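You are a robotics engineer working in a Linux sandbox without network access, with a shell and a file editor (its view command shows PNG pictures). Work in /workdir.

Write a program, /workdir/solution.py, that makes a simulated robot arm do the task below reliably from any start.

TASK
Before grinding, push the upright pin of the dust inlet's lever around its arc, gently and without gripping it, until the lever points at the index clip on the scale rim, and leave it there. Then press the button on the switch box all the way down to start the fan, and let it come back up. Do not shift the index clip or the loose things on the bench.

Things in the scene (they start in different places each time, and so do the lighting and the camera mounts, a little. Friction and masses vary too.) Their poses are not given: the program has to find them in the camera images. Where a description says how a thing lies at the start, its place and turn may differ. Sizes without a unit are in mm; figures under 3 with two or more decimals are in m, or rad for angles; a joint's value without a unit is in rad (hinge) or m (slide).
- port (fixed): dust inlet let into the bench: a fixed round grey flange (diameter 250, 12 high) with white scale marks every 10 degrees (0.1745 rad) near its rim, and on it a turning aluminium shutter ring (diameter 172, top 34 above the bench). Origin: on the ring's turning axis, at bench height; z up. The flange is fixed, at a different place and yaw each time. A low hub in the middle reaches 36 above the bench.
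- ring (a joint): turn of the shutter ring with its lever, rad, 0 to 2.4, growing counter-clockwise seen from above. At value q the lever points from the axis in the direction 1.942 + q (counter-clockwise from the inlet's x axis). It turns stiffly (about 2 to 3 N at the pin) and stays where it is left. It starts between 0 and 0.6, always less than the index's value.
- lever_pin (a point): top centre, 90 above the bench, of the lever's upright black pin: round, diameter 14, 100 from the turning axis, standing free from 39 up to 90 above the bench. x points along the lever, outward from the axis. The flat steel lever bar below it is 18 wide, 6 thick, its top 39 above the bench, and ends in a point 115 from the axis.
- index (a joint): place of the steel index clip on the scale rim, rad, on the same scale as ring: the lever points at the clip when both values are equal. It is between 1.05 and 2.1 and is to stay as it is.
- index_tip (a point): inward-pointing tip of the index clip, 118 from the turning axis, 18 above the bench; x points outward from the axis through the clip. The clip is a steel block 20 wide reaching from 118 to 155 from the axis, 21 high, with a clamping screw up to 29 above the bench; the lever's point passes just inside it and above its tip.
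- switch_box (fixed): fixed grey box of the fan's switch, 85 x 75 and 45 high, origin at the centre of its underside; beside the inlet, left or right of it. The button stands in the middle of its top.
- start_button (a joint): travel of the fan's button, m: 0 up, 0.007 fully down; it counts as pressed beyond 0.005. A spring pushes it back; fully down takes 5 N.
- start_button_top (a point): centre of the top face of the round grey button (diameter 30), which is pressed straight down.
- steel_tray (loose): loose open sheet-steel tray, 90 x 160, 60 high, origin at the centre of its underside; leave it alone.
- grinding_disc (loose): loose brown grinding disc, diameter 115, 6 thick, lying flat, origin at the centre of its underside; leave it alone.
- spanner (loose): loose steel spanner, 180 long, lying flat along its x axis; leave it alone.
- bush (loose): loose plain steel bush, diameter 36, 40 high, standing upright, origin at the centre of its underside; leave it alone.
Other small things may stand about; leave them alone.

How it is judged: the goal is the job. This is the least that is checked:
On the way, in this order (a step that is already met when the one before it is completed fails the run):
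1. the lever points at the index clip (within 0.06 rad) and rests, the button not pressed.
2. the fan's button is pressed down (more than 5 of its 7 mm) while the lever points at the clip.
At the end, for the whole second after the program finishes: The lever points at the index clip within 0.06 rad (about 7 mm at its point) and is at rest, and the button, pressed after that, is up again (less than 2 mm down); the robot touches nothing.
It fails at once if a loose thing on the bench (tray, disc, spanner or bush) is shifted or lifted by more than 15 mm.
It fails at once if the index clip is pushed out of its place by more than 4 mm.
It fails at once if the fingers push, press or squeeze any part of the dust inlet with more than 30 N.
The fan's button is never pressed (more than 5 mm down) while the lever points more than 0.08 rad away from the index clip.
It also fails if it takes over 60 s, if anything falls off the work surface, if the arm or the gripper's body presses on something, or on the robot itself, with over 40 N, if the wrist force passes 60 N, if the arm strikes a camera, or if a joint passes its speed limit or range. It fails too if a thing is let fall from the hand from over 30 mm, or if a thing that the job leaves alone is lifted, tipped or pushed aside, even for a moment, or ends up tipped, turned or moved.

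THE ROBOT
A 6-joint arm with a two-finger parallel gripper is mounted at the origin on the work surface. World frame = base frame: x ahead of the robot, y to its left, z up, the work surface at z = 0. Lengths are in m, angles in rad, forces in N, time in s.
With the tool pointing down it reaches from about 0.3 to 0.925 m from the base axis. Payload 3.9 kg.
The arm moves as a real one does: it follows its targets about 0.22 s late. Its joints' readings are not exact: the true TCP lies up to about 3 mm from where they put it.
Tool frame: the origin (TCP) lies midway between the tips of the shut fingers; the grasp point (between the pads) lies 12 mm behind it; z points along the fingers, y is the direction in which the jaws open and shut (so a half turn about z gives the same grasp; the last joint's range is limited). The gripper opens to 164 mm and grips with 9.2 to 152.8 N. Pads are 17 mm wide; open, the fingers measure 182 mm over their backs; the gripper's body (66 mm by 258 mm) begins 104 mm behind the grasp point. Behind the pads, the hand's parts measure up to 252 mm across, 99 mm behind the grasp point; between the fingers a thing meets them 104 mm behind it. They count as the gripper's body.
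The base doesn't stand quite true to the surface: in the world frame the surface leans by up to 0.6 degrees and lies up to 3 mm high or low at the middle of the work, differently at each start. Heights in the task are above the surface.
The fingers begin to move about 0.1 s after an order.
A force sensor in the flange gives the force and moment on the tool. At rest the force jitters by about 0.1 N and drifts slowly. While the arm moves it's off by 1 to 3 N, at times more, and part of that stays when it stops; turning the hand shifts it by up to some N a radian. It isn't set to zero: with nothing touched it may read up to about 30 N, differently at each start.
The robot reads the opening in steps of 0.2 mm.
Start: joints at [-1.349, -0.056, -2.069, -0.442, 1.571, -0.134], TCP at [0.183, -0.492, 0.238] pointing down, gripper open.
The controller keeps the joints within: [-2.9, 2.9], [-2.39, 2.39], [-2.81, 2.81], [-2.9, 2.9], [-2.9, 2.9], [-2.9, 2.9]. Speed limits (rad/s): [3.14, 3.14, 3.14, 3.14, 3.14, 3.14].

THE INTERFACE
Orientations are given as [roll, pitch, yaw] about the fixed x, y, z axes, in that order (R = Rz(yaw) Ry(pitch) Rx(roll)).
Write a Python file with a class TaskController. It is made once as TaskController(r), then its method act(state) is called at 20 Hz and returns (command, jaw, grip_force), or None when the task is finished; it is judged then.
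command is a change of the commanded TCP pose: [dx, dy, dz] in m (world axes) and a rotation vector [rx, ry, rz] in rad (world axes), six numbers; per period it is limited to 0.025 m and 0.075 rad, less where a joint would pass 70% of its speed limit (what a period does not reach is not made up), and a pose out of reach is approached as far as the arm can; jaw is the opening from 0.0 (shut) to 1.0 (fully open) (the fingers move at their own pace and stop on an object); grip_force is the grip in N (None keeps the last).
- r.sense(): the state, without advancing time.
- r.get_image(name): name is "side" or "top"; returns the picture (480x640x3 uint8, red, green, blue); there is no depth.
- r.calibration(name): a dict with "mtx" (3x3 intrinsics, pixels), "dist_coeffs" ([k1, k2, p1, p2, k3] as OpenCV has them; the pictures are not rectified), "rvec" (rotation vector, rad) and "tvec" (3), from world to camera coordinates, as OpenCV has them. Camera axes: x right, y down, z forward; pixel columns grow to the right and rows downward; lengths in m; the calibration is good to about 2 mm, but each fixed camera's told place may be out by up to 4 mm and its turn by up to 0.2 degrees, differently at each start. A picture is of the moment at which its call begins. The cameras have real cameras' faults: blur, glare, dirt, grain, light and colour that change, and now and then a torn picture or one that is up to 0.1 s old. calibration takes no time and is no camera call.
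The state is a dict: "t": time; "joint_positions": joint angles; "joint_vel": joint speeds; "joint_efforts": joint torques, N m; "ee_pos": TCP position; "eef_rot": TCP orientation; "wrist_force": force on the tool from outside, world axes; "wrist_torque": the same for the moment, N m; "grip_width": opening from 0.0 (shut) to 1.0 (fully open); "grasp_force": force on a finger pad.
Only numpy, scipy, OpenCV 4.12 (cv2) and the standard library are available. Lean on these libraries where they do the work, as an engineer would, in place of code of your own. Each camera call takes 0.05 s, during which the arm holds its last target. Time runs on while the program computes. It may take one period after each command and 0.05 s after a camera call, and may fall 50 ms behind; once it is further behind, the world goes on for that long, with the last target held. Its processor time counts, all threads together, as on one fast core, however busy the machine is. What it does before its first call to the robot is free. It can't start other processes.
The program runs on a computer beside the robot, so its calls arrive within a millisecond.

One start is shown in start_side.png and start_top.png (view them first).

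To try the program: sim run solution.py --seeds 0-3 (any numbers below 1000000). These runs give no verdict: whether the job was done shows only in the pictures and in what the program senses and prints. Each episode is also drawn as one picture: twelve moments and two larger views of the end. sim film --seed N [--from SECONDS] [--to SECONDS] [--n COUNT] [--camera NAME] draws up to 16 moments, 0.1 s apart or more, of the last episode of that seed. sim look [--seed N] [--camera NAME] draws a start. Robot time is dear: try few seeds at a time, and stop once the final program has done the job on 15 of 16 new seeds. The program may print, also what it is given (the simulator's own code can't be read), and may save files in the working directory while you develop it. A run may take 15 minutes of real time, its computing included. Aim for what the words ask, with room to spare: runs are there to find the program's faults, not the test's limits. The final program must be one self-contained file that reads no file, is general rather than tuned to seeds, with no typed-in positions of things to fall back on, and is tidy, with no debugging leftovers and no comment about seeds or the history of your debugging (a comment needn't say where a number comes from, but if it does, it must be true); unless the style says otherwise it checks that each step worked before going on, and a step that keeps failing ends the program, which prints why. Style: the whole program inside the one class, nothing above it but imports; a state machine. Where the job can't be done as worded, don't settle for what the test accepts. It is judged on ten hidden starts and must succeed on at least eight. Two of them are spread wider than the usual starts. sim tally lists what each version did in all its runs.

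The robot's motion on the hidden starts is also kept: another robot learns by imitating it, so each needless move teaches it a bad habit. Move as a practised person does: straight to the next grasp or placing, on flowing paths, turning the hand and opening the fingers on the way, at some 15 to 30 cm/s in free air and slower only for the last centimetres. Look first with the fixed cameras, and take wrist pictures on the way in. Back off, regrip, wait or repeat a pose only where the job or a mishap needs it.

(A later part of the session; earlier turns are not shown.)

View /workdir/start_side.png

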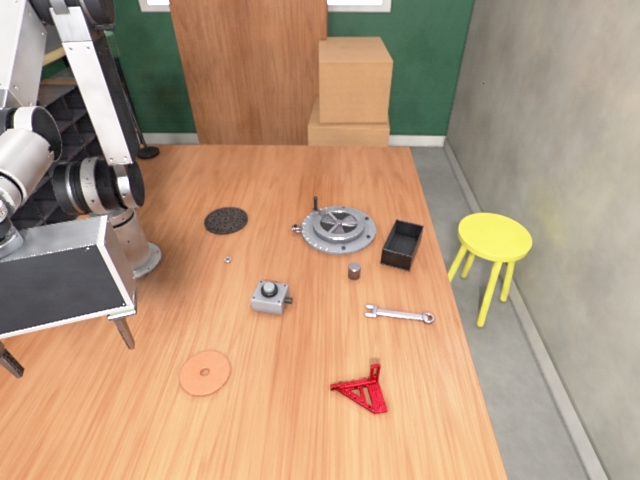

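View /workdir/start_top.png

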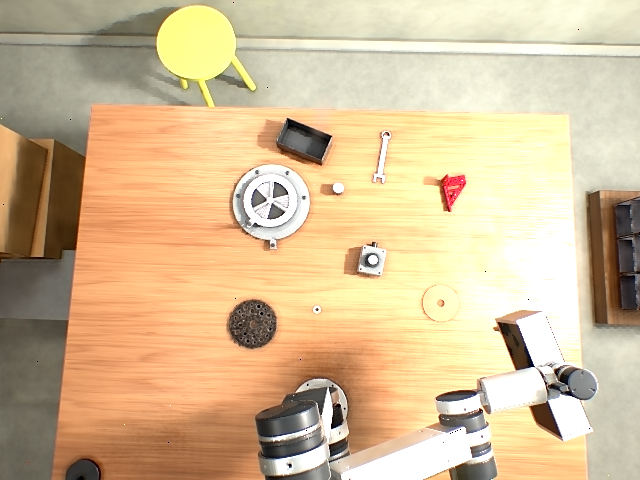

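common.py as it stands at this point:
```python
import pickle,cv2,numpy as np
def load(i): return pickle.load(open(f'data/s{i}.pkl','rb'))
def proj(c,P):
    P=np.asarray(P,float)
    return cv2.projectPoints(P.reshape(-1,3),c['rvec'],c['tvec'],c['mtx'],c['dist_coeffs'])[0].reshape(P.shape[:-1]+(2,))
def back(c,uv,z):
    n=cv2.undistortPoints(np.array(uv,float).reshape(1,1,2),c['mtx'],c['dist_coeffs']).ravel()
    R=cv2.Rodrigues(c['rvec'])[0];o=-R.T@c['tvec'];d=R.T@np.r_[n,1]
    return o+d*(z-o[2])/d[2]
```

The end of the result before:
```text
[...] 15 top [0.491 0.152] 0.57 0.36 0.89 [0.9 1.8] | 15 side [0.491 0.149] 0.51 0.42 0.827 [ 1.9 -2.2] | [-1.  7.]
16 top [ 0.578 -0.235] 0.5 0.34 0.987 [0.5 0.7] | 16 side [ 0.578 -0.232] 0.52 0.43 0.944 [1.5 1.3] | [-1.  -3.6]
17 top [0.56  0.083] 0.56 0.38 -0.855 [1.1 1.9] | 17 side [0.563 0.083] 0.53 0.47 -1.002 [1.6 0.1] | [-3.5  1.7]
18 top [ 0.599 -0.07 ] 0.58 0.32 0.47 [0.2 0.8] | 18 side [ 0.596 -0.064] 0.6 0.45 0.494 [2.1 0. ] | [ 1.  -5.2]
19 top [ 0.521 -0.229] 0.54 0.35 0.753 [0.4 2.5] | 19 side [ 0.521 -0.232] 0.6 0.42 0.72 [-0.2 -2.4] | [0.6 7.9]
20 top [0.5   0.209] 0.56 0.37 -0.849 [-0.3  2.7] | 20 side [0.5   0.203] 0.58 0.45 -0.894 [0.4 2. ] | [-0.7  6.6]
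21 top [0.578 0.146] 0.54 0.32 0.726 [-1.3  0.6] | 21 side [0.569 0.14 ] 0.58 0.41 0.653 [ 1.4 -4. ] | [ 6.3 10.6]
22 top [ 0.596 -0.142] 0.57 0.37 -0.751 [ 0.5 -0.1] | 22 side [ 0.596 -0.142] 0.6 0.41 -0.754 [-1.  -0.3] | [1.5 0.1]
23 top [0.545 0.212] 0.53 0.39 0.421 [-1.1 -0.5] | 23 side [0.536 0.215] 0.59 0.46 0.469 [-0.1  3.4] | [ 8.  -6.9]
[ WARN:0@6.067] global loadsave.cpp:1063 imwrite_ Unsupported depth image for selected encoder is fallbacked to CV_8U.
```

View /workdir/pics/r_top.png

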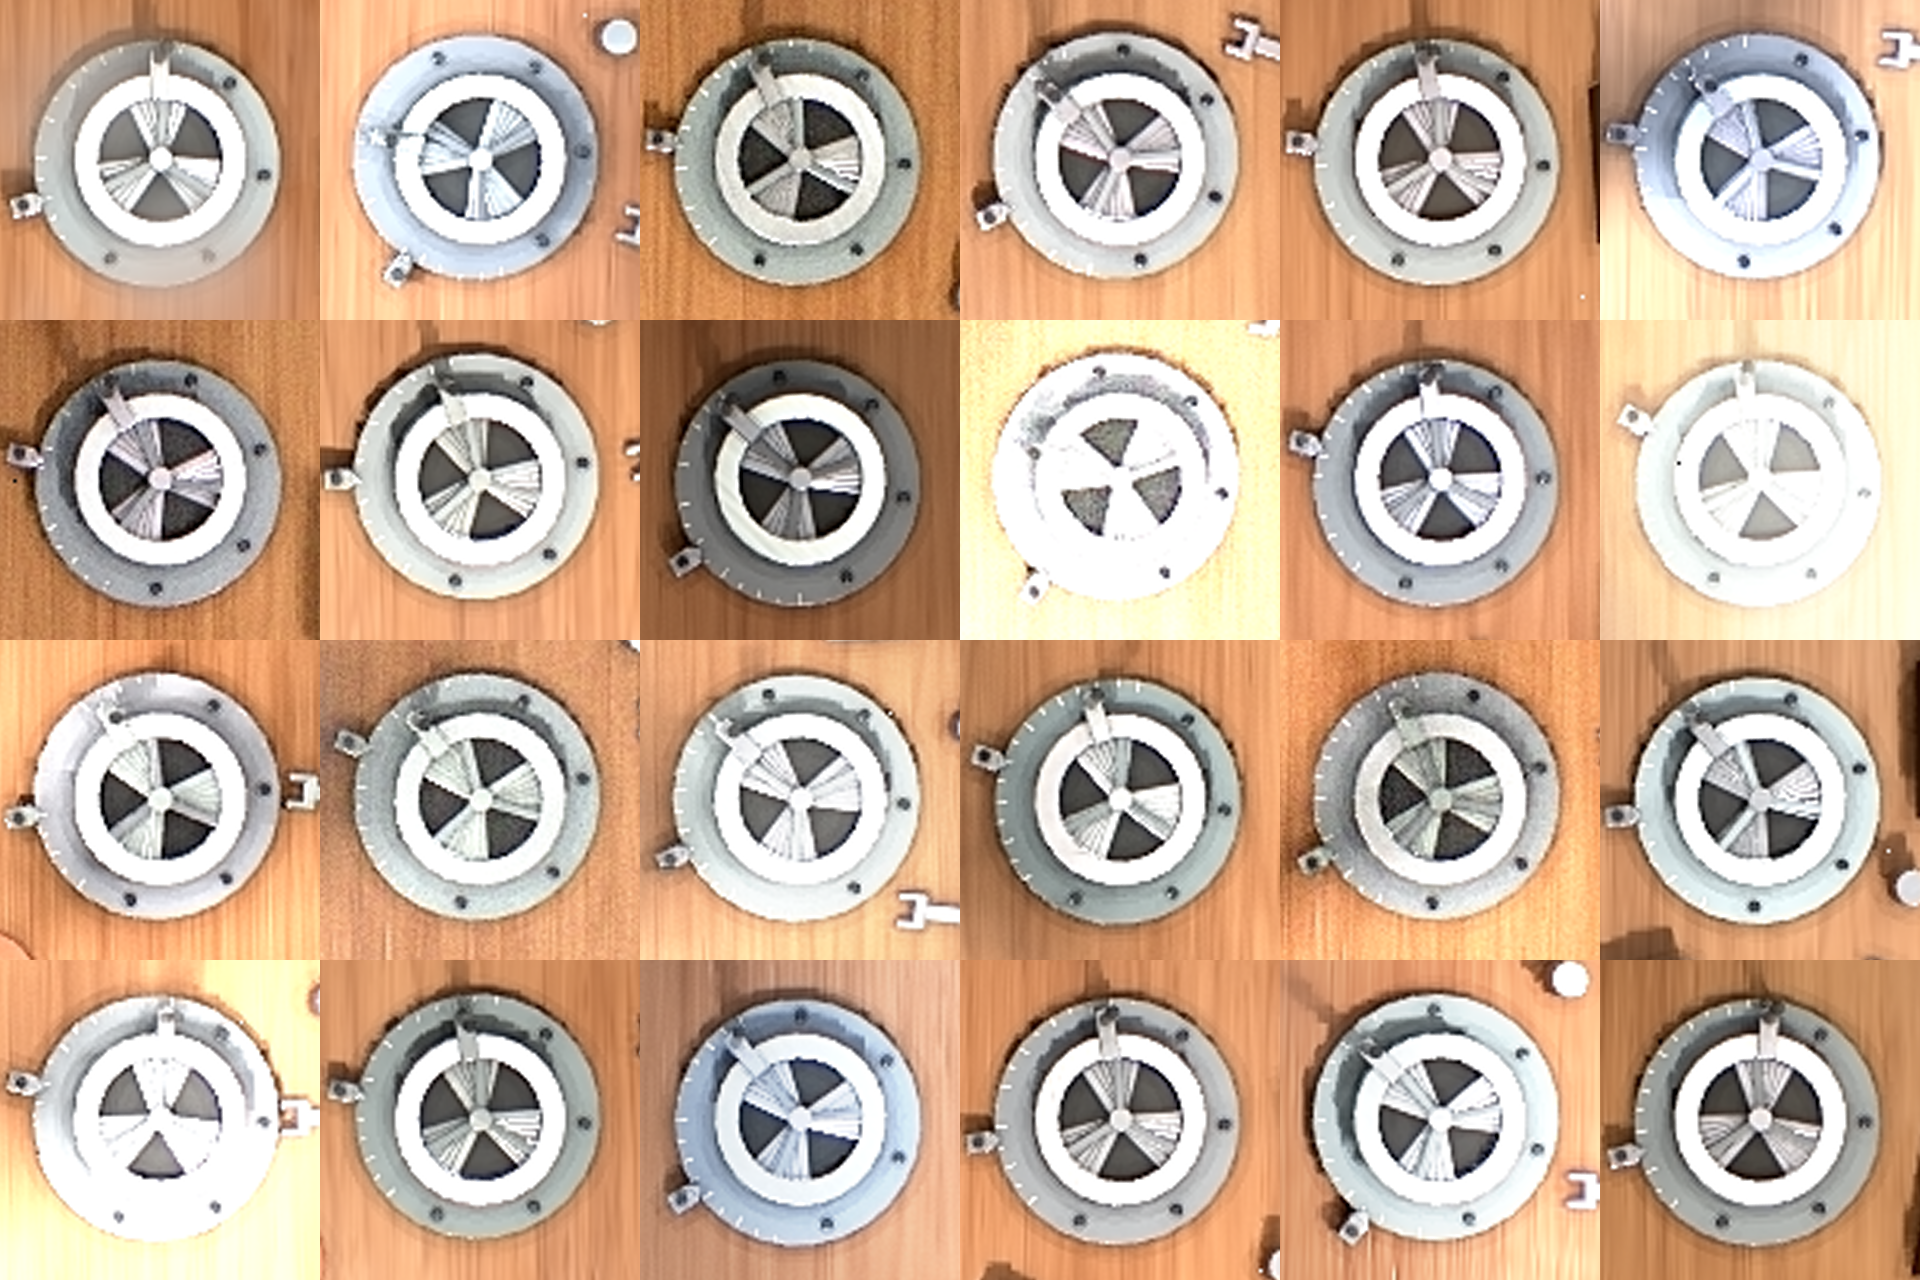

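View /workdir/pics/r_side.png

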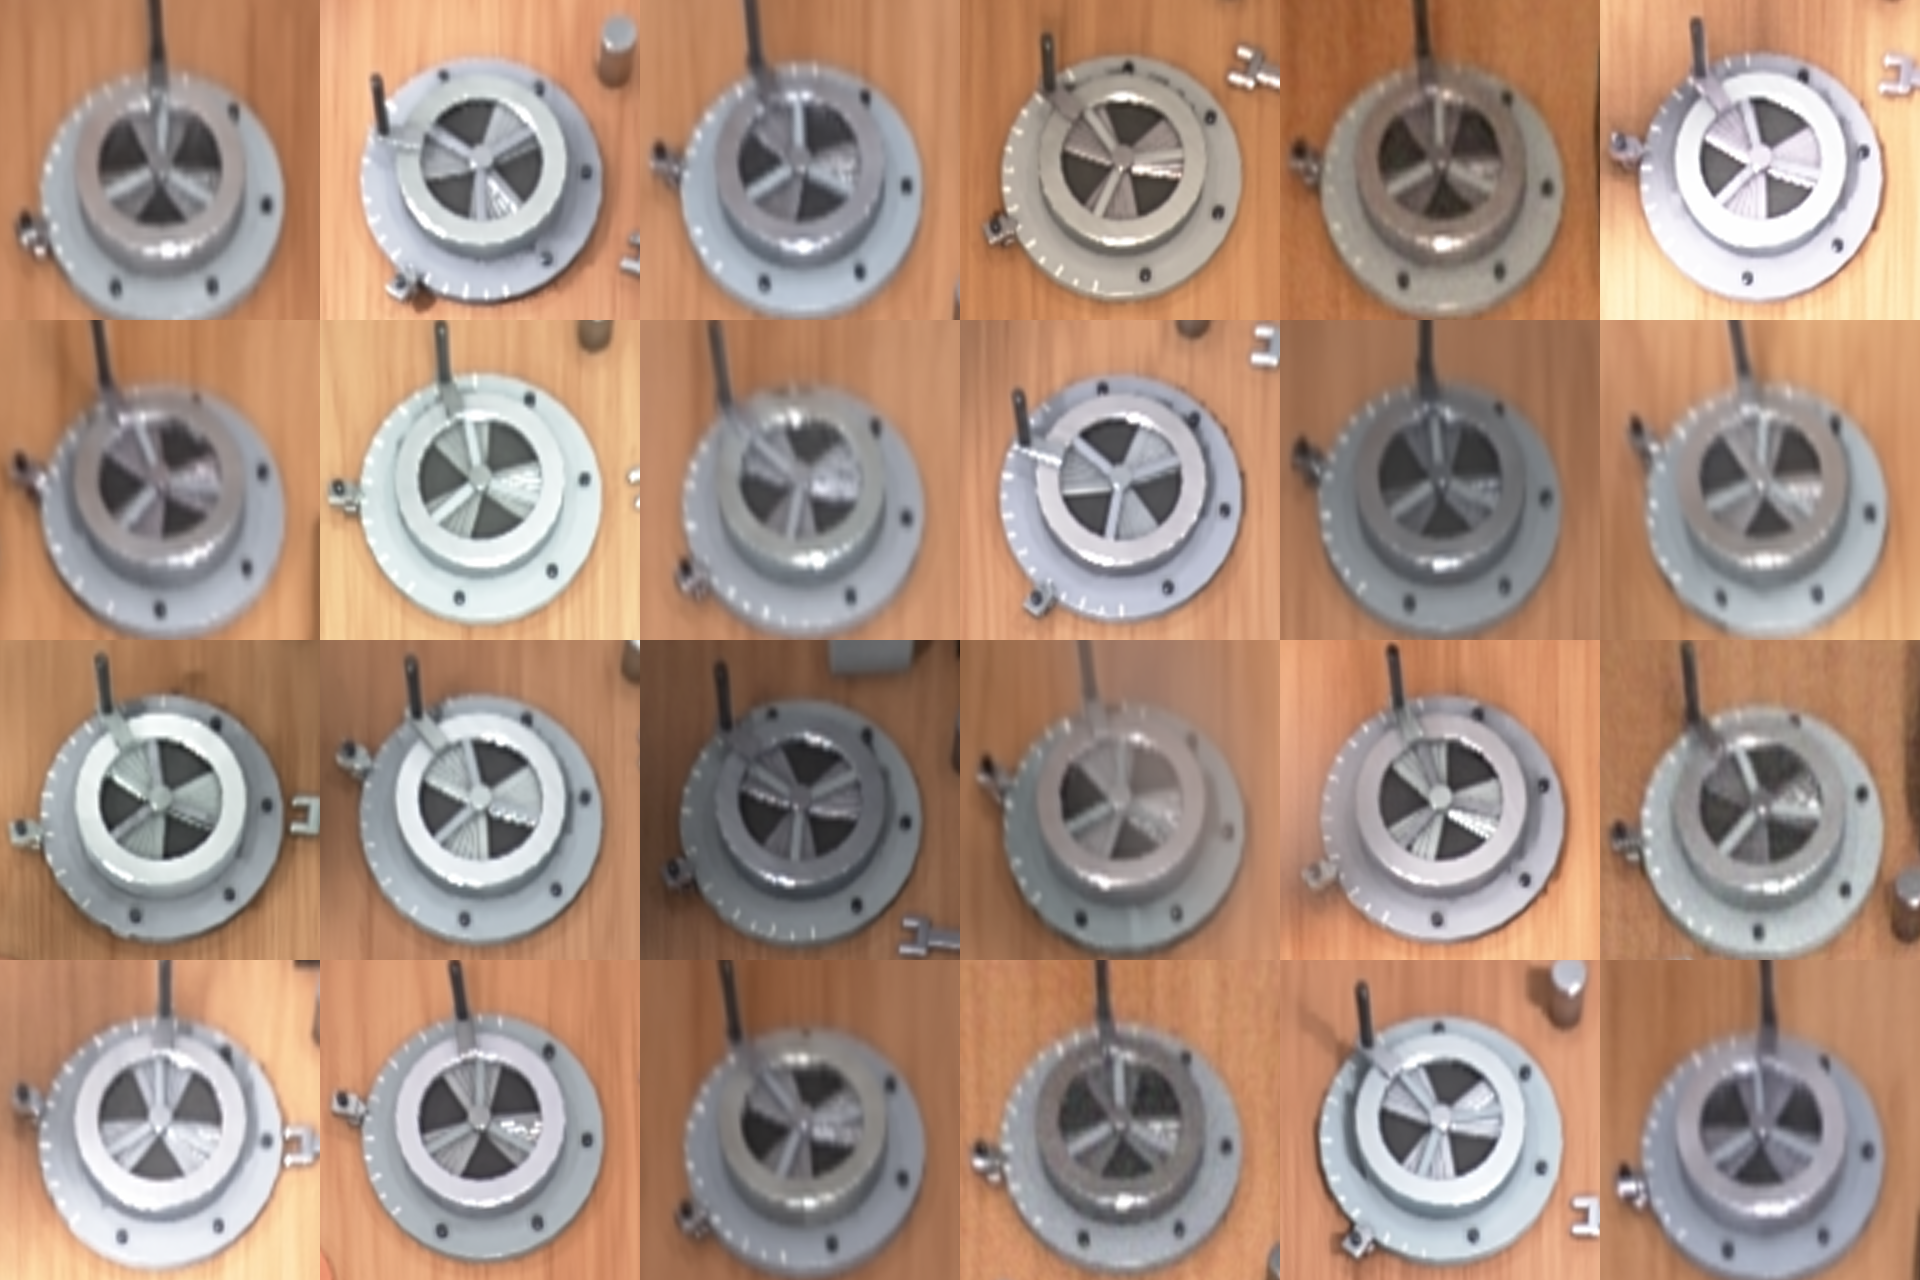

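```bash
cd /workdir; cat > exp.py <<'E'
import numpy as np, cv2, pickle
from scipy.spatial.transform import Rotation as Ro
class TaskController:
    def __init__(s,r):
        s.r=r;st=r.sense();s.p=st['ee_pos'].copy();s.yaw=st['eef_rot'][2];s.log=[];s.ims=[];s.g=s.run();s.tag=''
    def go(s,p,yaw,T):
        p0,y0=s.p.copy(),s.yaw;n=int(T*20)
        for i in range(1,n+1):
            u=i/n;u=u*u*(3-2*u);yield p0+(np.array(p)-p0)*u,y0+(yaw-y0)*u
    def wait(s,n):
        for i in range(n): yield s.p,s.yaw
    def pic(s):
        s.ims.append((s.tag,s.r.sense(),s.r.get_image('side'),s.r.get_image('top')))
    def run(s):
        s.tag='show'
        yield from s.go([.6,-.5,.45],-np.pi/2,2.5);yield from s.wait(10);s.pic()
        yield from s.go(s.p,0,1.5);yield from s.wait(10);s.pic()
        c=np.array([.565,.160]);a0=1.68-.3
        P=lambda a,z:np.r_[c+.1*np.array([np.cos(a),np.sin(a)]),z]
        yield from s.go(P(a0,.13),a0-np.pi,3);s.tag='down'
        yield from s.go(P(a0,.065),a0-np.pi,1);yield from s.wait(10);s.pic();s.tag='push'
        for k,a in enumerate(np.arange(a0,3.02-.16,.02)):
            yield P(a,.065),a-np.pi
            if k%20==19: yield from s.wait(10);s.pic()
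        s.tag='end';yield from s.wait(15);s.pic()
        yield from s.go(P(a-.05,.14),s.yaw,1)
        s.tag='tobtn';b=s.b
        yield from s.go([b[0],b[1],.14],s.yaw,1.5);s.pic()
        yield from s.go([b[0],b[1],.08],s.yaw,1);yield from s.wait(10);s.tag='press';f0=s.st['wrist_force'][2]
        while s.st['wrist_force'][2]-f0<10 and s.p[2]>.04: yield s.p-[0,0,.0004],s.yaw
        s.tag='hold';yield from s.wait(10);s.pic()
        yield from s.go([b[0],b[1],.14],s.yaw,1)
    def act(s,st):
        if not s.log:
            c=s.r.calibration('top');R=cv2.Rodrigues(c['rvec'])[0];o=-R.T@c['tvec'];d=R.T@np.linalg.solve(c['mtx'],[368,200,1]);s.b=o+d*(.062-o[2])/d[2];print(s.b)
        s.st=st;s.log.append((s.tag,st,s.p.copy(),s.yaw))
        try:p,y=next(s.g)
        except StopIteration:
            pickle.dump((s.log,s.ims),open('/workdir/exp.pkl','wb'));return None
        d=np.r_[p-s.p,0,0,y-s.yaw];s.p=np.array(p);s.yaw=y
        return d,0.,20
E
sim run exp.py --seeds 4; python3 - <<'E'
from common import *
log,ims=pickle.load(open('exp.pkl','rb'));cal=load(4)['cal']
np.set_printoptions(precision=2,suppress=True,linewidth=200)
f0=log[0][1]['wrist_force']
for i,(tag,st,p,y) in enumerate(log):
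    if (tag in('push','end') and i%2==0) or tag in('press','hold') or i%8==0: print(tag,round(st['t'],2),p*1e3,(st['ee_pos']-p)*1e3,round(y-st['eef_rot'][2],3),st['wrist_force']-f0,round(st['grip_width'],3))
T=[]
for tag,st,a,b in ims:
    for c,im in(('side',a),('top',b)):
        u,v=proj(cal[c],st['ee_pos']).astype(int)
        if tag=='show' and c=='top':continue
        t=cv2.resize(cv2.getRectSubPix(im,(120,120),(float(u),float(v-10)))[:,:,::-1],(480,480),interpolation=cv2.INTER_CUBIC);T.append(t)
T+=[T[0]*0]*(-len(T)%4)
cv2.imwrite('pics/e.png',np.vstack([np.hstack(T[i:i+4]) for i in range(0,len(T),4)]))
E
```

View /workdir/pics/e.png

```text
seed 4: ran (25.3 s)
  peaks (forces smoothed over 0.04 s; joint_speed as a share of its limit): {'wrist_N': 41.25, 'joint_speed': 0.47}
  printed:
    [ 0.64985914 -0.14935899  0.062     ]
seed 4 drawn, picture: /workdir/pics/film_25_4.png
1 run
 0.0 [ 182.83 -491.97  238.2 ] [0. 0. 0.] 0.0 [0. 0. 0.] 1.0
show 0.4 [ 211.45 -492.52  252.73] [-19.22   0.03  -9.18] -0.016 [-1.1   0.82 -0.15] 0.767
show 0.8 [ 283.64 -493.91  289.39] [-39.72   0.01 -19.75] -0.034 [0.64 0.73 0.86] 0.403
show 1.2 [ 378.91 -495.74  337.75] [-50.28  -0.32 -24.94] -0.043 [-0.76  0.54 -1.31] 0.04
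show 1.6 [ 476.73 -497.63  387.42] [-49.95  -0.5  -24.58] -0.043 [-0.37  0.71  0.09] 0.002
show 2.0 [ 556.61 -499.16  427.97] [-38.74  -0.45 -18.89] -0.034 [0.39 1.03 1.1 ] 0.002
show 2.4 [ 598.05 -499.96  449.01] [-17.1   -0.19  -8.25] -0.016 [ 0.82  1.49 -0.64] 0.002
show 2.8 [ 600. -500.  450.] [-0.73 -0.06 -0.14] -0.001 [-0.41  2.    0.31] 0.002
show 3.3 [ 600. -500.  450.] [-0.01 -0.18  0.32] 0.068 [0.03 1.99 0.8 ] 0.002
show 3.7 [ 600. -500.  450.] [ 0.02 -0.18  0.31] 0.268 [-0.38  0.45  0.07] 0.002
show 4.1 [ 600. -500.  450.] [ 0.02 -0.17  0.31] 0.322 [ 1.99 -1.55 -1.1 ] 0.002
show 4.5 [ 600. -500.  450.] [ 0.02 -0.18  0.31] 0.185 [ 4.83 -1.45 -0.5 ] 0.002
show 4.9 [ 600. -500.  450.] [ 0.02 -0.18  0.31] 0.025 [ 5.86 -1.53 -0.34] 0.002
show 5.4 [ 599.8  -490.34  445.92] [ 0.3  -8.9   3.57] -0.006 [ 5.33 -1.53 -0.03] 0.002
show 5.8 [ 598.33 -421.15  416.72] [  1.54 -40.91  17.37] -0.078 [ 5.59 -2.92  1.63] 0.002
show 6.2 [ 595.84 -303.43  367.04] [  3.13 -64.4   27.92] -0.134 [ 4.61 -0.86  0.93] 0.002
show 6.6 [ 592.78 -158.76  305.98] [  4.16 -76.38  33.  ] -0.163 [ 2.78 -1.04 -0.11] 0.002
show 7.0 [589.61  -8.7  242.64] [  4.48 -77.44  33.11] -0.166 [ 2.33 -1.04  0.67] 0.002
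show 7.4 [586.78 125.19 186.13] [  3.97 -67.64  29.83] -0.143 [-0.01  0.53 -0.11] 0.002
show 7.8 [584.74 221.34 145.55] [  2.09 -46.56  20.52] -0.094 [ 1.49  1.85 -0.64] 0.002
show 8.2 [583.96 258.19 130.  ] [ -0.34 -14.17   5.99] -0.019 [ 0.28  2.99 -0.72] 0.002
down 8.6 [583.96 258.19 107.12] [ 1.06 -0.45 16.24] 0.014 [-0.54  2.3   0.13] 0.002
down 9.0 [583.96 258.19  71.76] [ 0.21 -0.18 17.1 ] 0.015 [ 0.33  2.86 -0.58] 0.002
down 9.4 [583.96 258.19  65.  ] [ 0.04 -0.17  2.03] 0.015 [-0.53  3.09  0.09] 0.002
push 9.9 [582.   258.54  65.  ] [ 2.04 -0.51  0.38] 0.035 [-0.04  2.22  0.31] 0.002
push 10.0 [578.04 259.15  65.  ] [ 5.15 -1.04 -0.15] 0.068 [-0.01  2.13  0.11] 0.002
push 10.1 [574.07 259.59  65.  ] [ 6.6  -1.19 -0.58] 0.085 [-0.1   3.14 -0.49] 0.002
push 10.2 [570.08 259.87  65.  ] [ 7.49 -0.98 -0.35] 0.092 [0.55 3.99 0.61] 0.002
push 10.3 [566.08 259.99  65.  ] [ 7.87 -0.69 -0.26] 0.096 [-0.07  2.52 -0.14] 0.002
push 10.4 [562.08 259.96  65.  ] [ 8.1  -0.38 -0.19] 0.097 [ 3.3   3.06 -0.9 ] 0.002
push 10.5 [558.09 259.76  65.  ] [ 8.35 -0.14 -0.11] 0.098 [ 2.22  1.19 -1.83] 0.002
push 10.6 [554.1 259.4  65. ] [ 8.43  0.07 -0.1 ] 0.098 [ 2.84  0.91 -2.07] 0.002
push 10.7 [550.13 258.89  65.  ] [ 8.47  0.29 -0.08] 0.099 [ 3.54  0.1  -2.02] 0.002
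push 10.8 [546.19 258.22  65.  ] [ 8.49  0.5  -0.07] 0.099 [ 4.19 -0.72 -1.49] 0.002
push 10.9 [546.19 258.22  65.  ] [ 4.74 -0.08 -0.06] 0.061 [ 2.31 -0.09 -1.2 ] 0.002
push 11.0 [546.19 258.22  65.  ] [ 2.35 -0.41  0.03] 0.036 [ 3.66 -0.17 -1.18] 0.002
push 11.1 [546.19 258.22  65.  ] [ 1.15 -0.51  0.14] 0.024 [ 3.31  0.01 -1.28] 0.002
push 11.2 [546.19 258.22  65.  ] [ 0.62 -0.53  0.21] 0.019 [ 3.49 -0.29 -1.31] 0.002
push 11.3 [546.19 258.22  65.  ] [ 0.37 -0.43  0.28] 0.017 [ 3.01 -0.25 -0.8 ] 0.002
push 11.5 [542.28 257.38  65.  ] [3.95 0.49 0.35] 0.053 [ 4.46 -0.27 -0.96] 0.002
push 11.6 [538.4 256.4  65. ] [6.27 1.13 0.35] 0.077 [ 4.22 -0.98 -1.46] 0.002
push 11.7 [534.57 255.26  65.  ] [7.32 1.7  0.39] 0.089 [ 4.48 -0.82 -0.98] 0.002
push 11.8 [530.79 253.96  65.  ] [7.75 2.14 0.43] 0.094 [ 5.05 -0.79 -0.08] 0.002
push 11.9 [527.05 252.52  65.  ] [7.89 2.54 0.48] 0.096 [ 4.07 -1.63  0.53] 0.002
push 12.0 [523.39 250.93  65.  ] [7.89 2.92 0.52] 0.097 [ 5.38 -2.12 -0.07] 0.002
push 12.1 [519.78 249.19  65.  ] [7.77 3.43 0.57] 0.097 [ 5.02 -1.49  0.24] 0.002
push 12.2 [516.25 247.31  65.  ] [7.54 4.06 0.61] 0.097 [ 5.37 -0.81 -0.11] 0.002
push 12.3 [512.8  245.29  65.  ] [7.27 4.72 0.65] 0.096 [ 4.67 -1.3  -0.23] 0.002
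push 12.4 [509.43 243.14  65.  ] [7.07 5.15 0.67] 0.096 [ 5.71 -1.36  0.27] 0.002
push 12.5 [509.43 243.14  65.  ] [3.75 3.32 0.68] 0.058 [ 4.71 -1.43  0.66] 0.002
push 12.6 [509.43 243.14  65.  ] [1.65 2.01 0.66] 0.034 [4.63 0.01 0.72] 0.002
push 12.7 [509.43 243.14  65.  ] [0.69 1.31 0.63] 0.023 [4.16 0.13 2.46] 0.002
push 12.8 [509.43 243.14  65.  ] [0.27 0.96 0.59] 0.018 [3.71 0.31 2.84] 0.002
push 12.9 [509.43 243.14  65.  ] [0.04 0.73 0.48] 0.016 [3.19 1.4  2.74] 0.002
push 13.1 [506.15 240.85  65.  ] [2.95 2.59 0.27] 0.053 [2.94 2.46 2.24] 0.002
push 13.2 [502.96 238.43  65.  ] [4.84 4.05 0.24] 0.077 [3.46 3.35 2.57] 0.002
push 13.3 [499.88 235.89  65.  ] [5.64 4.87 0.25] 0.088 [3.06 2.85 2.91] 0.002
push 13.4 [496.89 233.22  65.  ] [5.9  5.37 0.27] 0.094 [2.4  2.26 1.96] 0.002
push 13.5 [494.02 230.44  65.  ] [5.91 5.68 0.29] 0.096 [2.5  1.65 1.98] 0.002
push 13.6 [491.26 227.55  65.  ] [5.8  5.91 0.3 ] 0.097 [3.5  1.62 2.17] 0.002
push 13.7 [488.62 224.54  65.  ] [5.63 6.11 0.32] 0.098 [3.66 1.68 1.65] 0.002
push 13.8 [486.1  221.44  65.  ] [5.45 6.29 0.34] 0.098 [4.82 0.62 1.65] 0.002
push 13.9 [483.7  218.23  65.  ] [5.24 6.46 0.36] 0.098 [5.06 1.39 1.81] 0.002
push 14.0 [481.44 214.94  65.  ] [5.03 6.62 0.37] 0.098 [5.63 1.28 2.59] 0.002
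push 14.1 [481.44 214.94  65.  ] [2.76 3.51 0.38] 0.06 [5.74 0.72 1.35] 0.002
push 14.2 [481.44 214.94  65.  ] [1.36 1.46 0.39] 0.036 [ 5.93 -0.4   1.67] 0.002
push 14.3 [481.44 214.94  65.  ] [0.71 0.48 0.4 ] 0.024 [ 6.05 -0.03  0.89] 0.002
push 14.4 [481.44 214.94  65.  ] [0.43 0.07 0.4 ] 0.019 [ 6.88 -0.12  1.34] 0.002
push 14.5 [481.44 214.94  65.  ] [ 0.26 -0.1   0.37] 0.017 [6.34 0.25 1.88] 0.002
push 14.7 [479.31 211.55  65.  ] [2.13 3.07 0.31] 0.053 [6.44 0.63 1.39] 0.002
push 14.8 [477.32 208.08  65.  ] [3.28 5.2  0.31] 0.077 [ 7.15 -0.52  2.18] 0.002
push 14.9 [475.47 204.54  65.  ] [3.68 6.29 0.32] 0.089 [7.49 0.34 0.61] 0.002
push 15.0 [473.76 200.92  65.  ] [3.71 6.86 0.34] 0.094 [ 6.89 -0.21  1.28] 0.002
push 15.1 [472.19 197.24  65.  ] [3.56 7.19 0.35] 0.096 [7.58 0.24 0.76] 0.002
push 15.2 [470.78 193.5   65.  ] [3.26 7.4  0.32] 0.097 [ 7.57 -0.03  1.44] 0.002
push 15.3 [469.51 189.7   65.  ] [2.94 7.57 0.31] 0.098 [7.95 1.23 0.91] 0.002
end 15.4 [469.51 189.7   65.  ] [1.57 4.03 0.3 ] 0.06 [ 7.14 -0.45  1.17] 0.002
end 15.5 [469.51 189.7   65.  ] [0.64 1.74 0.25] 0.036 [7.05 0.21 0.79] 0.002
end 15.6 [469.51 189.7   65.  ] [0.27 0.64 0.25] 0.024 [7.39 0.61 1.45] 0.002
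end 15.7 [469.51 189.7   65.  ] [0.12 0.17 0.26] 0.019 [7.24 0.47 1.15] 0.002
end 15.8 [469.51 189.7   65.  ] [ 0.06 -0.03  0.26] 0.016 [7.38 0.76 1.3 ] 0.002
end 15.9 [469.51 189.7   65.  ] [ 0.03 -0.12  0.26] 0.016 [7.4  0.35 1.36] 0.002
end 16.0 [469.51 189.7   65.  ] [ 0.02 -0.16  0.26] 0.015 [7.18 0.44 1.04] 0.002
end 16.2 [469.53 189.74  65.54] [ 0.   -0.22 -0.27] 0.015 [6.92 0.49 0.84] 0.002
end 16.3 [469.61 189.99  69.56] [-0.13 -0.44 -4.05] 0.015 [ 5.78 -0.06 -1.55] 0.002
end 16.4 [469.76 190.44  76.72] [ -1.31  -1.1  -10.16] 0.015 [ 5.6   0.56 -2.02] 0.002
end 16.5 [469.97 191.04  86.13] [ -1.65  -1.7  -15.57] 0.015 [ 3.99 -1.44 -0.82] 0.002
end 16.6 [470.2  191.72  96.89] [ -0.95  -2.   -19.09] 0.015 [ 4.86 -3.25 -0.92] 0.002
end 16.7 [470.44 192.43 108.11] [ -0.66  -2.09 -21.38] 0.015 [ 5.28 -2.15 -0.78] 0.002
end 16.8 [470.67 193.11 118.87] [ -0.55  -2.11 -22.09] 0.015 [ 4.39 -1.66  0.39] 0.002
end 16.9 [470.87 193.7  128.28] [ -0.42  -2.02 -20.96] 0.015 [ 3.75 -1.54  0.72] 0.002
end 17.0 [471.02 194.15 135.44] [ -0.31  -1.81 -17.96] 0.015 [ 3.89 -1.63  0.31] 0.002
end 17.1 [471.11 194.41 139.46] [ -0.19  -1.5  -13.08] 0.015 [ 3.98 -2.05  0.09] 0.002
tobtn 17.5 [495.77 147.02 140.  ] [-17.55  33.95  -0.02] 0.014 [3.38 0.67 0.93] 0.002
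tobtn 17.9 [560.49  22.54 140.  ] [-33.49  68.09   0.96] 0.015 [ 2.99  1.24 -1.37] 0.002
tobtn 18.3 [ 625.21 -101.94  140.  ] [-30.12  62.45   1.25] 0.015 [ 2.93 -4.07 -2.52] 0.002
tobtn 18.8 [ 649.86 -149.36  139.57] [-3.57  6.85  1.14] 0.016 [ 4.36 -2.86 -0.41] 0.002
tobtn 19.2 [ 649.86 -149.36  114.48] [ 0.67 -0.13 16.12] 0.015 [ 3.89 -2.26  0.54] 0.002
tobtn 19.6 [ 649.86 -149.36   83.64] [ 0.1  -0.19 14.4 ] 0.015 [ 3.63 -2.24  0.34] 0.002
tobtn 20.0 [ 649.86 -149.36   80.  ] [ 0.07 -0.19  1.39] 0.015 [ 4.14 -1.38 -0.08] 0.002
press 20.3 [ 649.86 -149.36   79.6 ] [ 0.1  -0.19  0.88] 0.015 [ 4.07 -1.65  0.07] 0.002
press 20.35 [ 649.86 -149.36   79.2 ] [ 0.1  -0.19  1.21] 0.015 [ 3.89 -1.54  0.22] 0.002
press 20.4 [ 649.86 -149.36   78.8 ] [ 0.1  -0.19  1.48] 0.015 [ 4.37 -1.34  0.13] 0.002
press 20.45 [ 649.86 -149.36   78.4 ] [ 0.1  -0.19  1.66] 0.015 [ 4.58 -1.06  0.48] 0.002
press 20.5 [ 649.86 -149.36   78.  ] [ 0.08 -0.19  1.77] 0.015 [ 4.26 -1.54  0.7 ] 0.002
press 20.55 [ 649.86 -149.36   77.6 ] [ 0.06 -0.18  1.83] 0.015 [ 4.25 -2.03  0.55] 0.002
press 20.6 [ 649.86 -149.36   77.2 ] [ 0.05 -0.18  1.87] 0.015 [ 4.3  -1.7   0.34] 0.002
press 20.65 [ 649.86 -149.36   76.8 ] [ 0.04 -0.17  1.89] 0.015 [ 4.05 -1.51  0.24] 0.002
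press 20.7 [ 649.86 -149.36   76.4 ] [ 0.04 -0.17  1.91] 0.015 [ 4.02 -1.42  0.09] 0.002
press 20.75 [ 649.86 -149.36   76.  ] [ 0.04 -0.17  1.92] 0.015 [ 3.78 -1.64  0.17] 0.002
press 20.8 [ 649.86 -149.36   75.6 ] [ 0.03 -0.17  1.92] 0.015 [ 3.87 -2.07  0.61] 0.002
press 20.85 [ 649.86 -149.36   75.2 ] [ 0.03 -0.17  1.93] 0.015 [ 3.79 -2.11  0.8 ] 0.002
press 20.9 [ 649.86 -149.36   74.8 ] [ 0.03 -0.17  1.93] 0.015 [ 3.64 -1.85  0.68] 0.002
press 20.95 [ 649.86 -149.36   74.4 ] [ 0.03 -0.17  1.93] 0.015 [ 3.24 -1.39  0.47] 0.002
press 21.0 [ 649.86 -149.36   74.  ] [ 0.03 -0.17  1.94] 0.015 [ 3.25 -1.34  0.41] 0.002
press 21.05 [ 649.86 -149.36   73.6 ] [ 0.03 -0.17  1.94] 0.015 [ 3.35 -1.6   0.33] 0.002
press 21.1 [ 649.86 -149.36   73.2 ] [ 0.04 -0.17  1.94] 0.015 [ 2.89 -1.15  0.92] 0.002
press 21.15 [ 649.86 -149.36   72.8 ] [ 0.03 -0.17  1.94] 0.015 [ 2.84 -1.55  1.16] 0.002
press 21.2 [ 649.86 -149.36   72.4 ] [ 0.03 -0.17  1.94] 0.015 [ 3.48 -1.59  0.61] 0.002
press 21.25 [ 649.86 -149.36   72.  ] [ 0.04 -0.17  1.94] 0.015 [ 3.44 -1.78  0.98] 0.002
press 21.3 [ 649.86 -149.36   71.6 ] [ 0.03 -0.17  1.94] 0.015 [ 3.54 -1.83  0.68] 0.002
press 21.35 [ 649.86 -149.36   71.2 ] [ 0.04 -0.17  1.95] 0.015 [ 3.67 -1.64  0.35] 0.002
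press 21.4 [ 649.86 -149.36   70.8 ] [ 0.04 -0.17  1.95] 0.015 [ 3.68 -1.68  0.13] 0.002
press 21.45 [ 649.86 -149.36   70.4 ] [ 0.03 -0.18  1.94] 0.015 [ 3.85 -1.52  0.52] 0.002
press 21.5 [ 649.86 -149.36   70.  ] [ 0.05 -0.18  1.97] 0.015 [ 2.84 -0.96  1.79] 0.002
press 21.55 [ 649.86 -149.36   69.6 ] [ 0.05 -0.18  2.01] 0.015 [ 2.37 -0.94  2.07] 0.002
press 21.6 [ 649.86 -149.36   69.2 ] [ 0.05 -0.18  2.02] 0.015 [ 2.17 -1.09  2.63] 0.002
press 21.65 [ 649.86 -149.36   68.8 ] [ 0.05 -0.18  2.02] 0.015 [ 2.29 -0.63  2.92] 0.002
press 21.7 [ 649.86 -149.36   68.4 ] [ 0.05 -0.18  2.02] 0.015 [ 2.15 -0.98  3.21] 0.002
press 21.75 [ 649.86 -149.36   68.  ] [ 0.05 -0.18  2.02] 0.015 [ 1.78 -0.83  3.41] 0.002
press 21.8 [ 649.86 -149.36   67.6 ] [ 0.05 -0.18  2.02] 0.015 [ 1.97 -0.9   3.75] 0.002
press 21.85 [ 649.86 -149.36   67.2 ] [ 0.05 -0.18  2.02] 0.015 [ 1.36 -0.8   3.53] 0.002
press 21.9 [ 649.86 -149.36   66.8 ] [ 0.05 -0.18  2.02] 0.015 [ 1.72 -1.06  3.77] 0.002
press 21.95 [ 649.86 -149.36   66.4 ] [ 0.05 -0.19  2.01] 0.015 [ 1.11 -1.27  4.06] 0.002
press 22.0 [ 649.86 -149.36   66.  ] [ 0.05 -0.19  2.01] 0.015 [ 1.84 -0.86  4.01] 0.002
press 22.05 [ 649.86 -149.36   65.6 ] [ 0.05 -0.18  2.01] 0.015 [ 1.84 -0.48  4.34] 0.002
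press 22.1 [ 649.86 -149.36   65.2 ] [ 0.05 -0.19  2.01] 0.015 [ 1.2  -1.04  4.49] 0.002
press 22.15 [ 649.86 -149.36   64.8 ] [ 0.05 -0.19  2.01] 0.015 [ 1.31 -1.13  4.32] 0.002
press 22.2 [ 649.86 -149.36   64.4 ] [ 0.05 -0.19  2.01] 0.015 [ 1.01 -1.02  4.63] 0.002
press 22.25 [ 649.86 -149.36   64.  ] [ 0.05 -0.19  2.01] 0.015 [ 1.03 -0.36  4.89] 0.002
press 22.3 [ 649.86 -149.36   63.6 ] [ 0.05 -0.19  2.01] 0.015 [ 0.81 -0.68  4.76] 0.002
press 22.35 [ 649.86 -149.36   63.2 ] [ 0.05 -0.19  2.01] 0.015 [ 0.86 -0.54  4.89] 0.002
press 22.4 [ 649.86 -149.36   62.8 ] [ 0.13 -0.22  2.15] 0.015 [-5.12  1.27 13.5 ] 0.002
hold 22.45 [ 649.86 -149.36   62.8 ] [ 0.18 -0.24  2.05] 0.015 [-10.19   3.07  19.33] 0.002
hold 22.5 [ 649.86 -149.36   62.8 ] [ 0.23 -0.25  1.97] 0.015 [-13.74   3.94  24.36] 0.002
hold 22.55 [ 649.86 -149.36   62.8 ] [ 0.26 -0.26  1.92] 0.015 [-16.39   4.41  27.48] 0.002
hold 22.6 [ 649.86 -149.36   62.8 ] [ 0.28 -0.27  1.89] 0.015 [-17.91   5.03  29.3 ] 0.002
hold 22.65 [ 649.86 -149.36   62.8 ] [ 0.29 -0.27  1.87] 0.015 [-19.08   5.36  30.21] 0.002
hold 22.7 [ 649.86 -149.36   62.8 ] [ 0.3  -0.28  1.86] 0.015 [-19.74   5.72  31.33] 0.002
hold 22.75 [ 649.86 -149.36   62.8 ] [ 0.31 -0.27  1.85] 0.015 [-20.1    5.71  31.68] 0.002
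hold 22.8 [ 649.86 -149.36   62.8 ] [ 0.31 -0.28  1.84] 0.015 [-20.44   5.74  32.15] 0.002
hold 22.85 [ 649.86 -149.36   62.8 ] [ 0.31 -0.28  1.85] 0.015 [-20.61   5.91  32.09] 0.002
hold 22.9 [ 649.86 -149.36   62.8 ] [ 0.31 -0.28  1.84] 0.015 [-20.55   5.97  32.4 ] 0.002
hold 23.05 [ 649.86 -149.36   63.36] [ 0.31 -0.27  1.28] 0.015 [-20.71   6.01  32.71] 0.002
hold 23.1 [ 649.86 -149.36   64.96] [ 0.31 -0.28 -0.32] 0.015 [-20.59   5.91  32.41] 0.002
hold 23.15 [ 649.86 -149.36   67.49] [ 0.31 -0.28 -2.85] 0.015 [-20.56   5.67  32.86] 0.002
hold 23.2 [ 649.86 -149.36   70.83] [ 0.19 -0.24 -6.04] 0.015 [-11.63   2.97  23.45] 0.002
hold 23.25 [ 649.86 -149.36   74.86] [-0.05 -0.16 -9.68] 0.015 [ 5.22 -2.67  4.23] 0.002
hold 23.3 [ 649.86 -149.36   79.48] [ -0.05  -0.16 -12.98] 0.015 [ 5.93 -2.78  3.49] 0.002
hold 23.35 [ 649.86 -149.36   84.55] [ -0.09  -0.13 -15.83] 0.015 [ 7.04 -2.26  2.18] 0.002
hold 23.4 [ 649.86 -149.36   89.97] [ -0.41   0.   -18.43] 0.015 [ 5.35 -2.24  0.33] 0.002
hold 23.45 [ 649.86 -149.36   95.63] [ -0.92   0.2  -20.78] 0.015 [ 4.05 -1.48 -1.01] 0.002
hold 23.5 [ 649.86 -149.36  101.4 ] [ -1.06   0.25 -22.33] 0.015 [ 3.73 -1.3  -0.98] 0.002
hold 23.55 [ 649.86 -149.36  107.17] [ -0.79   0.15 -23.03] 0.015 [ 4.25 -1.05 -0.99] 0.002
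hold 23.6 [ 649.86 -149.36  112.83] [ -0.46   0.04 -23.21] 0.015 [ 4.   -1.55 -1.39] 0.002
hold 23.65 [ 649.86 -149.36  118.25] [ -0.22  -0.04 -23.  ] 0.015 [ 3.63 -2.03 -0.86] 0.002
hold 23.7 [ 649.86 -149.36  123.32] [ -0.04  -0.1  -22.4 ] 0.015 [ 4.09 -1.57 -0.08] 0.002
hold 23.75 [ 649.86 -149.36  127.94] [  0.09  -0.14 -21.4 ] 0.015 [ 4.27 -1.28  0.17] 0.002
hold 23.8 [ 649.86 -149.36  131.97] [  0.17  -0.18 -19.98] 0.015 [ 4.45 -2.59  0.93] 0.002
hold 23.85 [ 649.86 -149.36  135.31] [  0.23  -0.19 -18.12] 0.015 [ 4.64 -1.52  0.54] 0.002
hold 23.9 [ 649.86 -149.36  137.84] [  0.27  -0.21 -15.8 ] 0.015 [ 4.79 -1.67  0.07] 0.002
hold 23.95 [ 649.86 -149.36  139.44] [  0.29  -0.21 -13.04] 0.015 [ 4.31 -2.45  0.05] 0.002
hold 24.0 [ 649.86 -149.36  140.  ] [ 0.29 -0.21 -9.82] 0.015 [ 3.81 -1.54  0.79] 0.002
```

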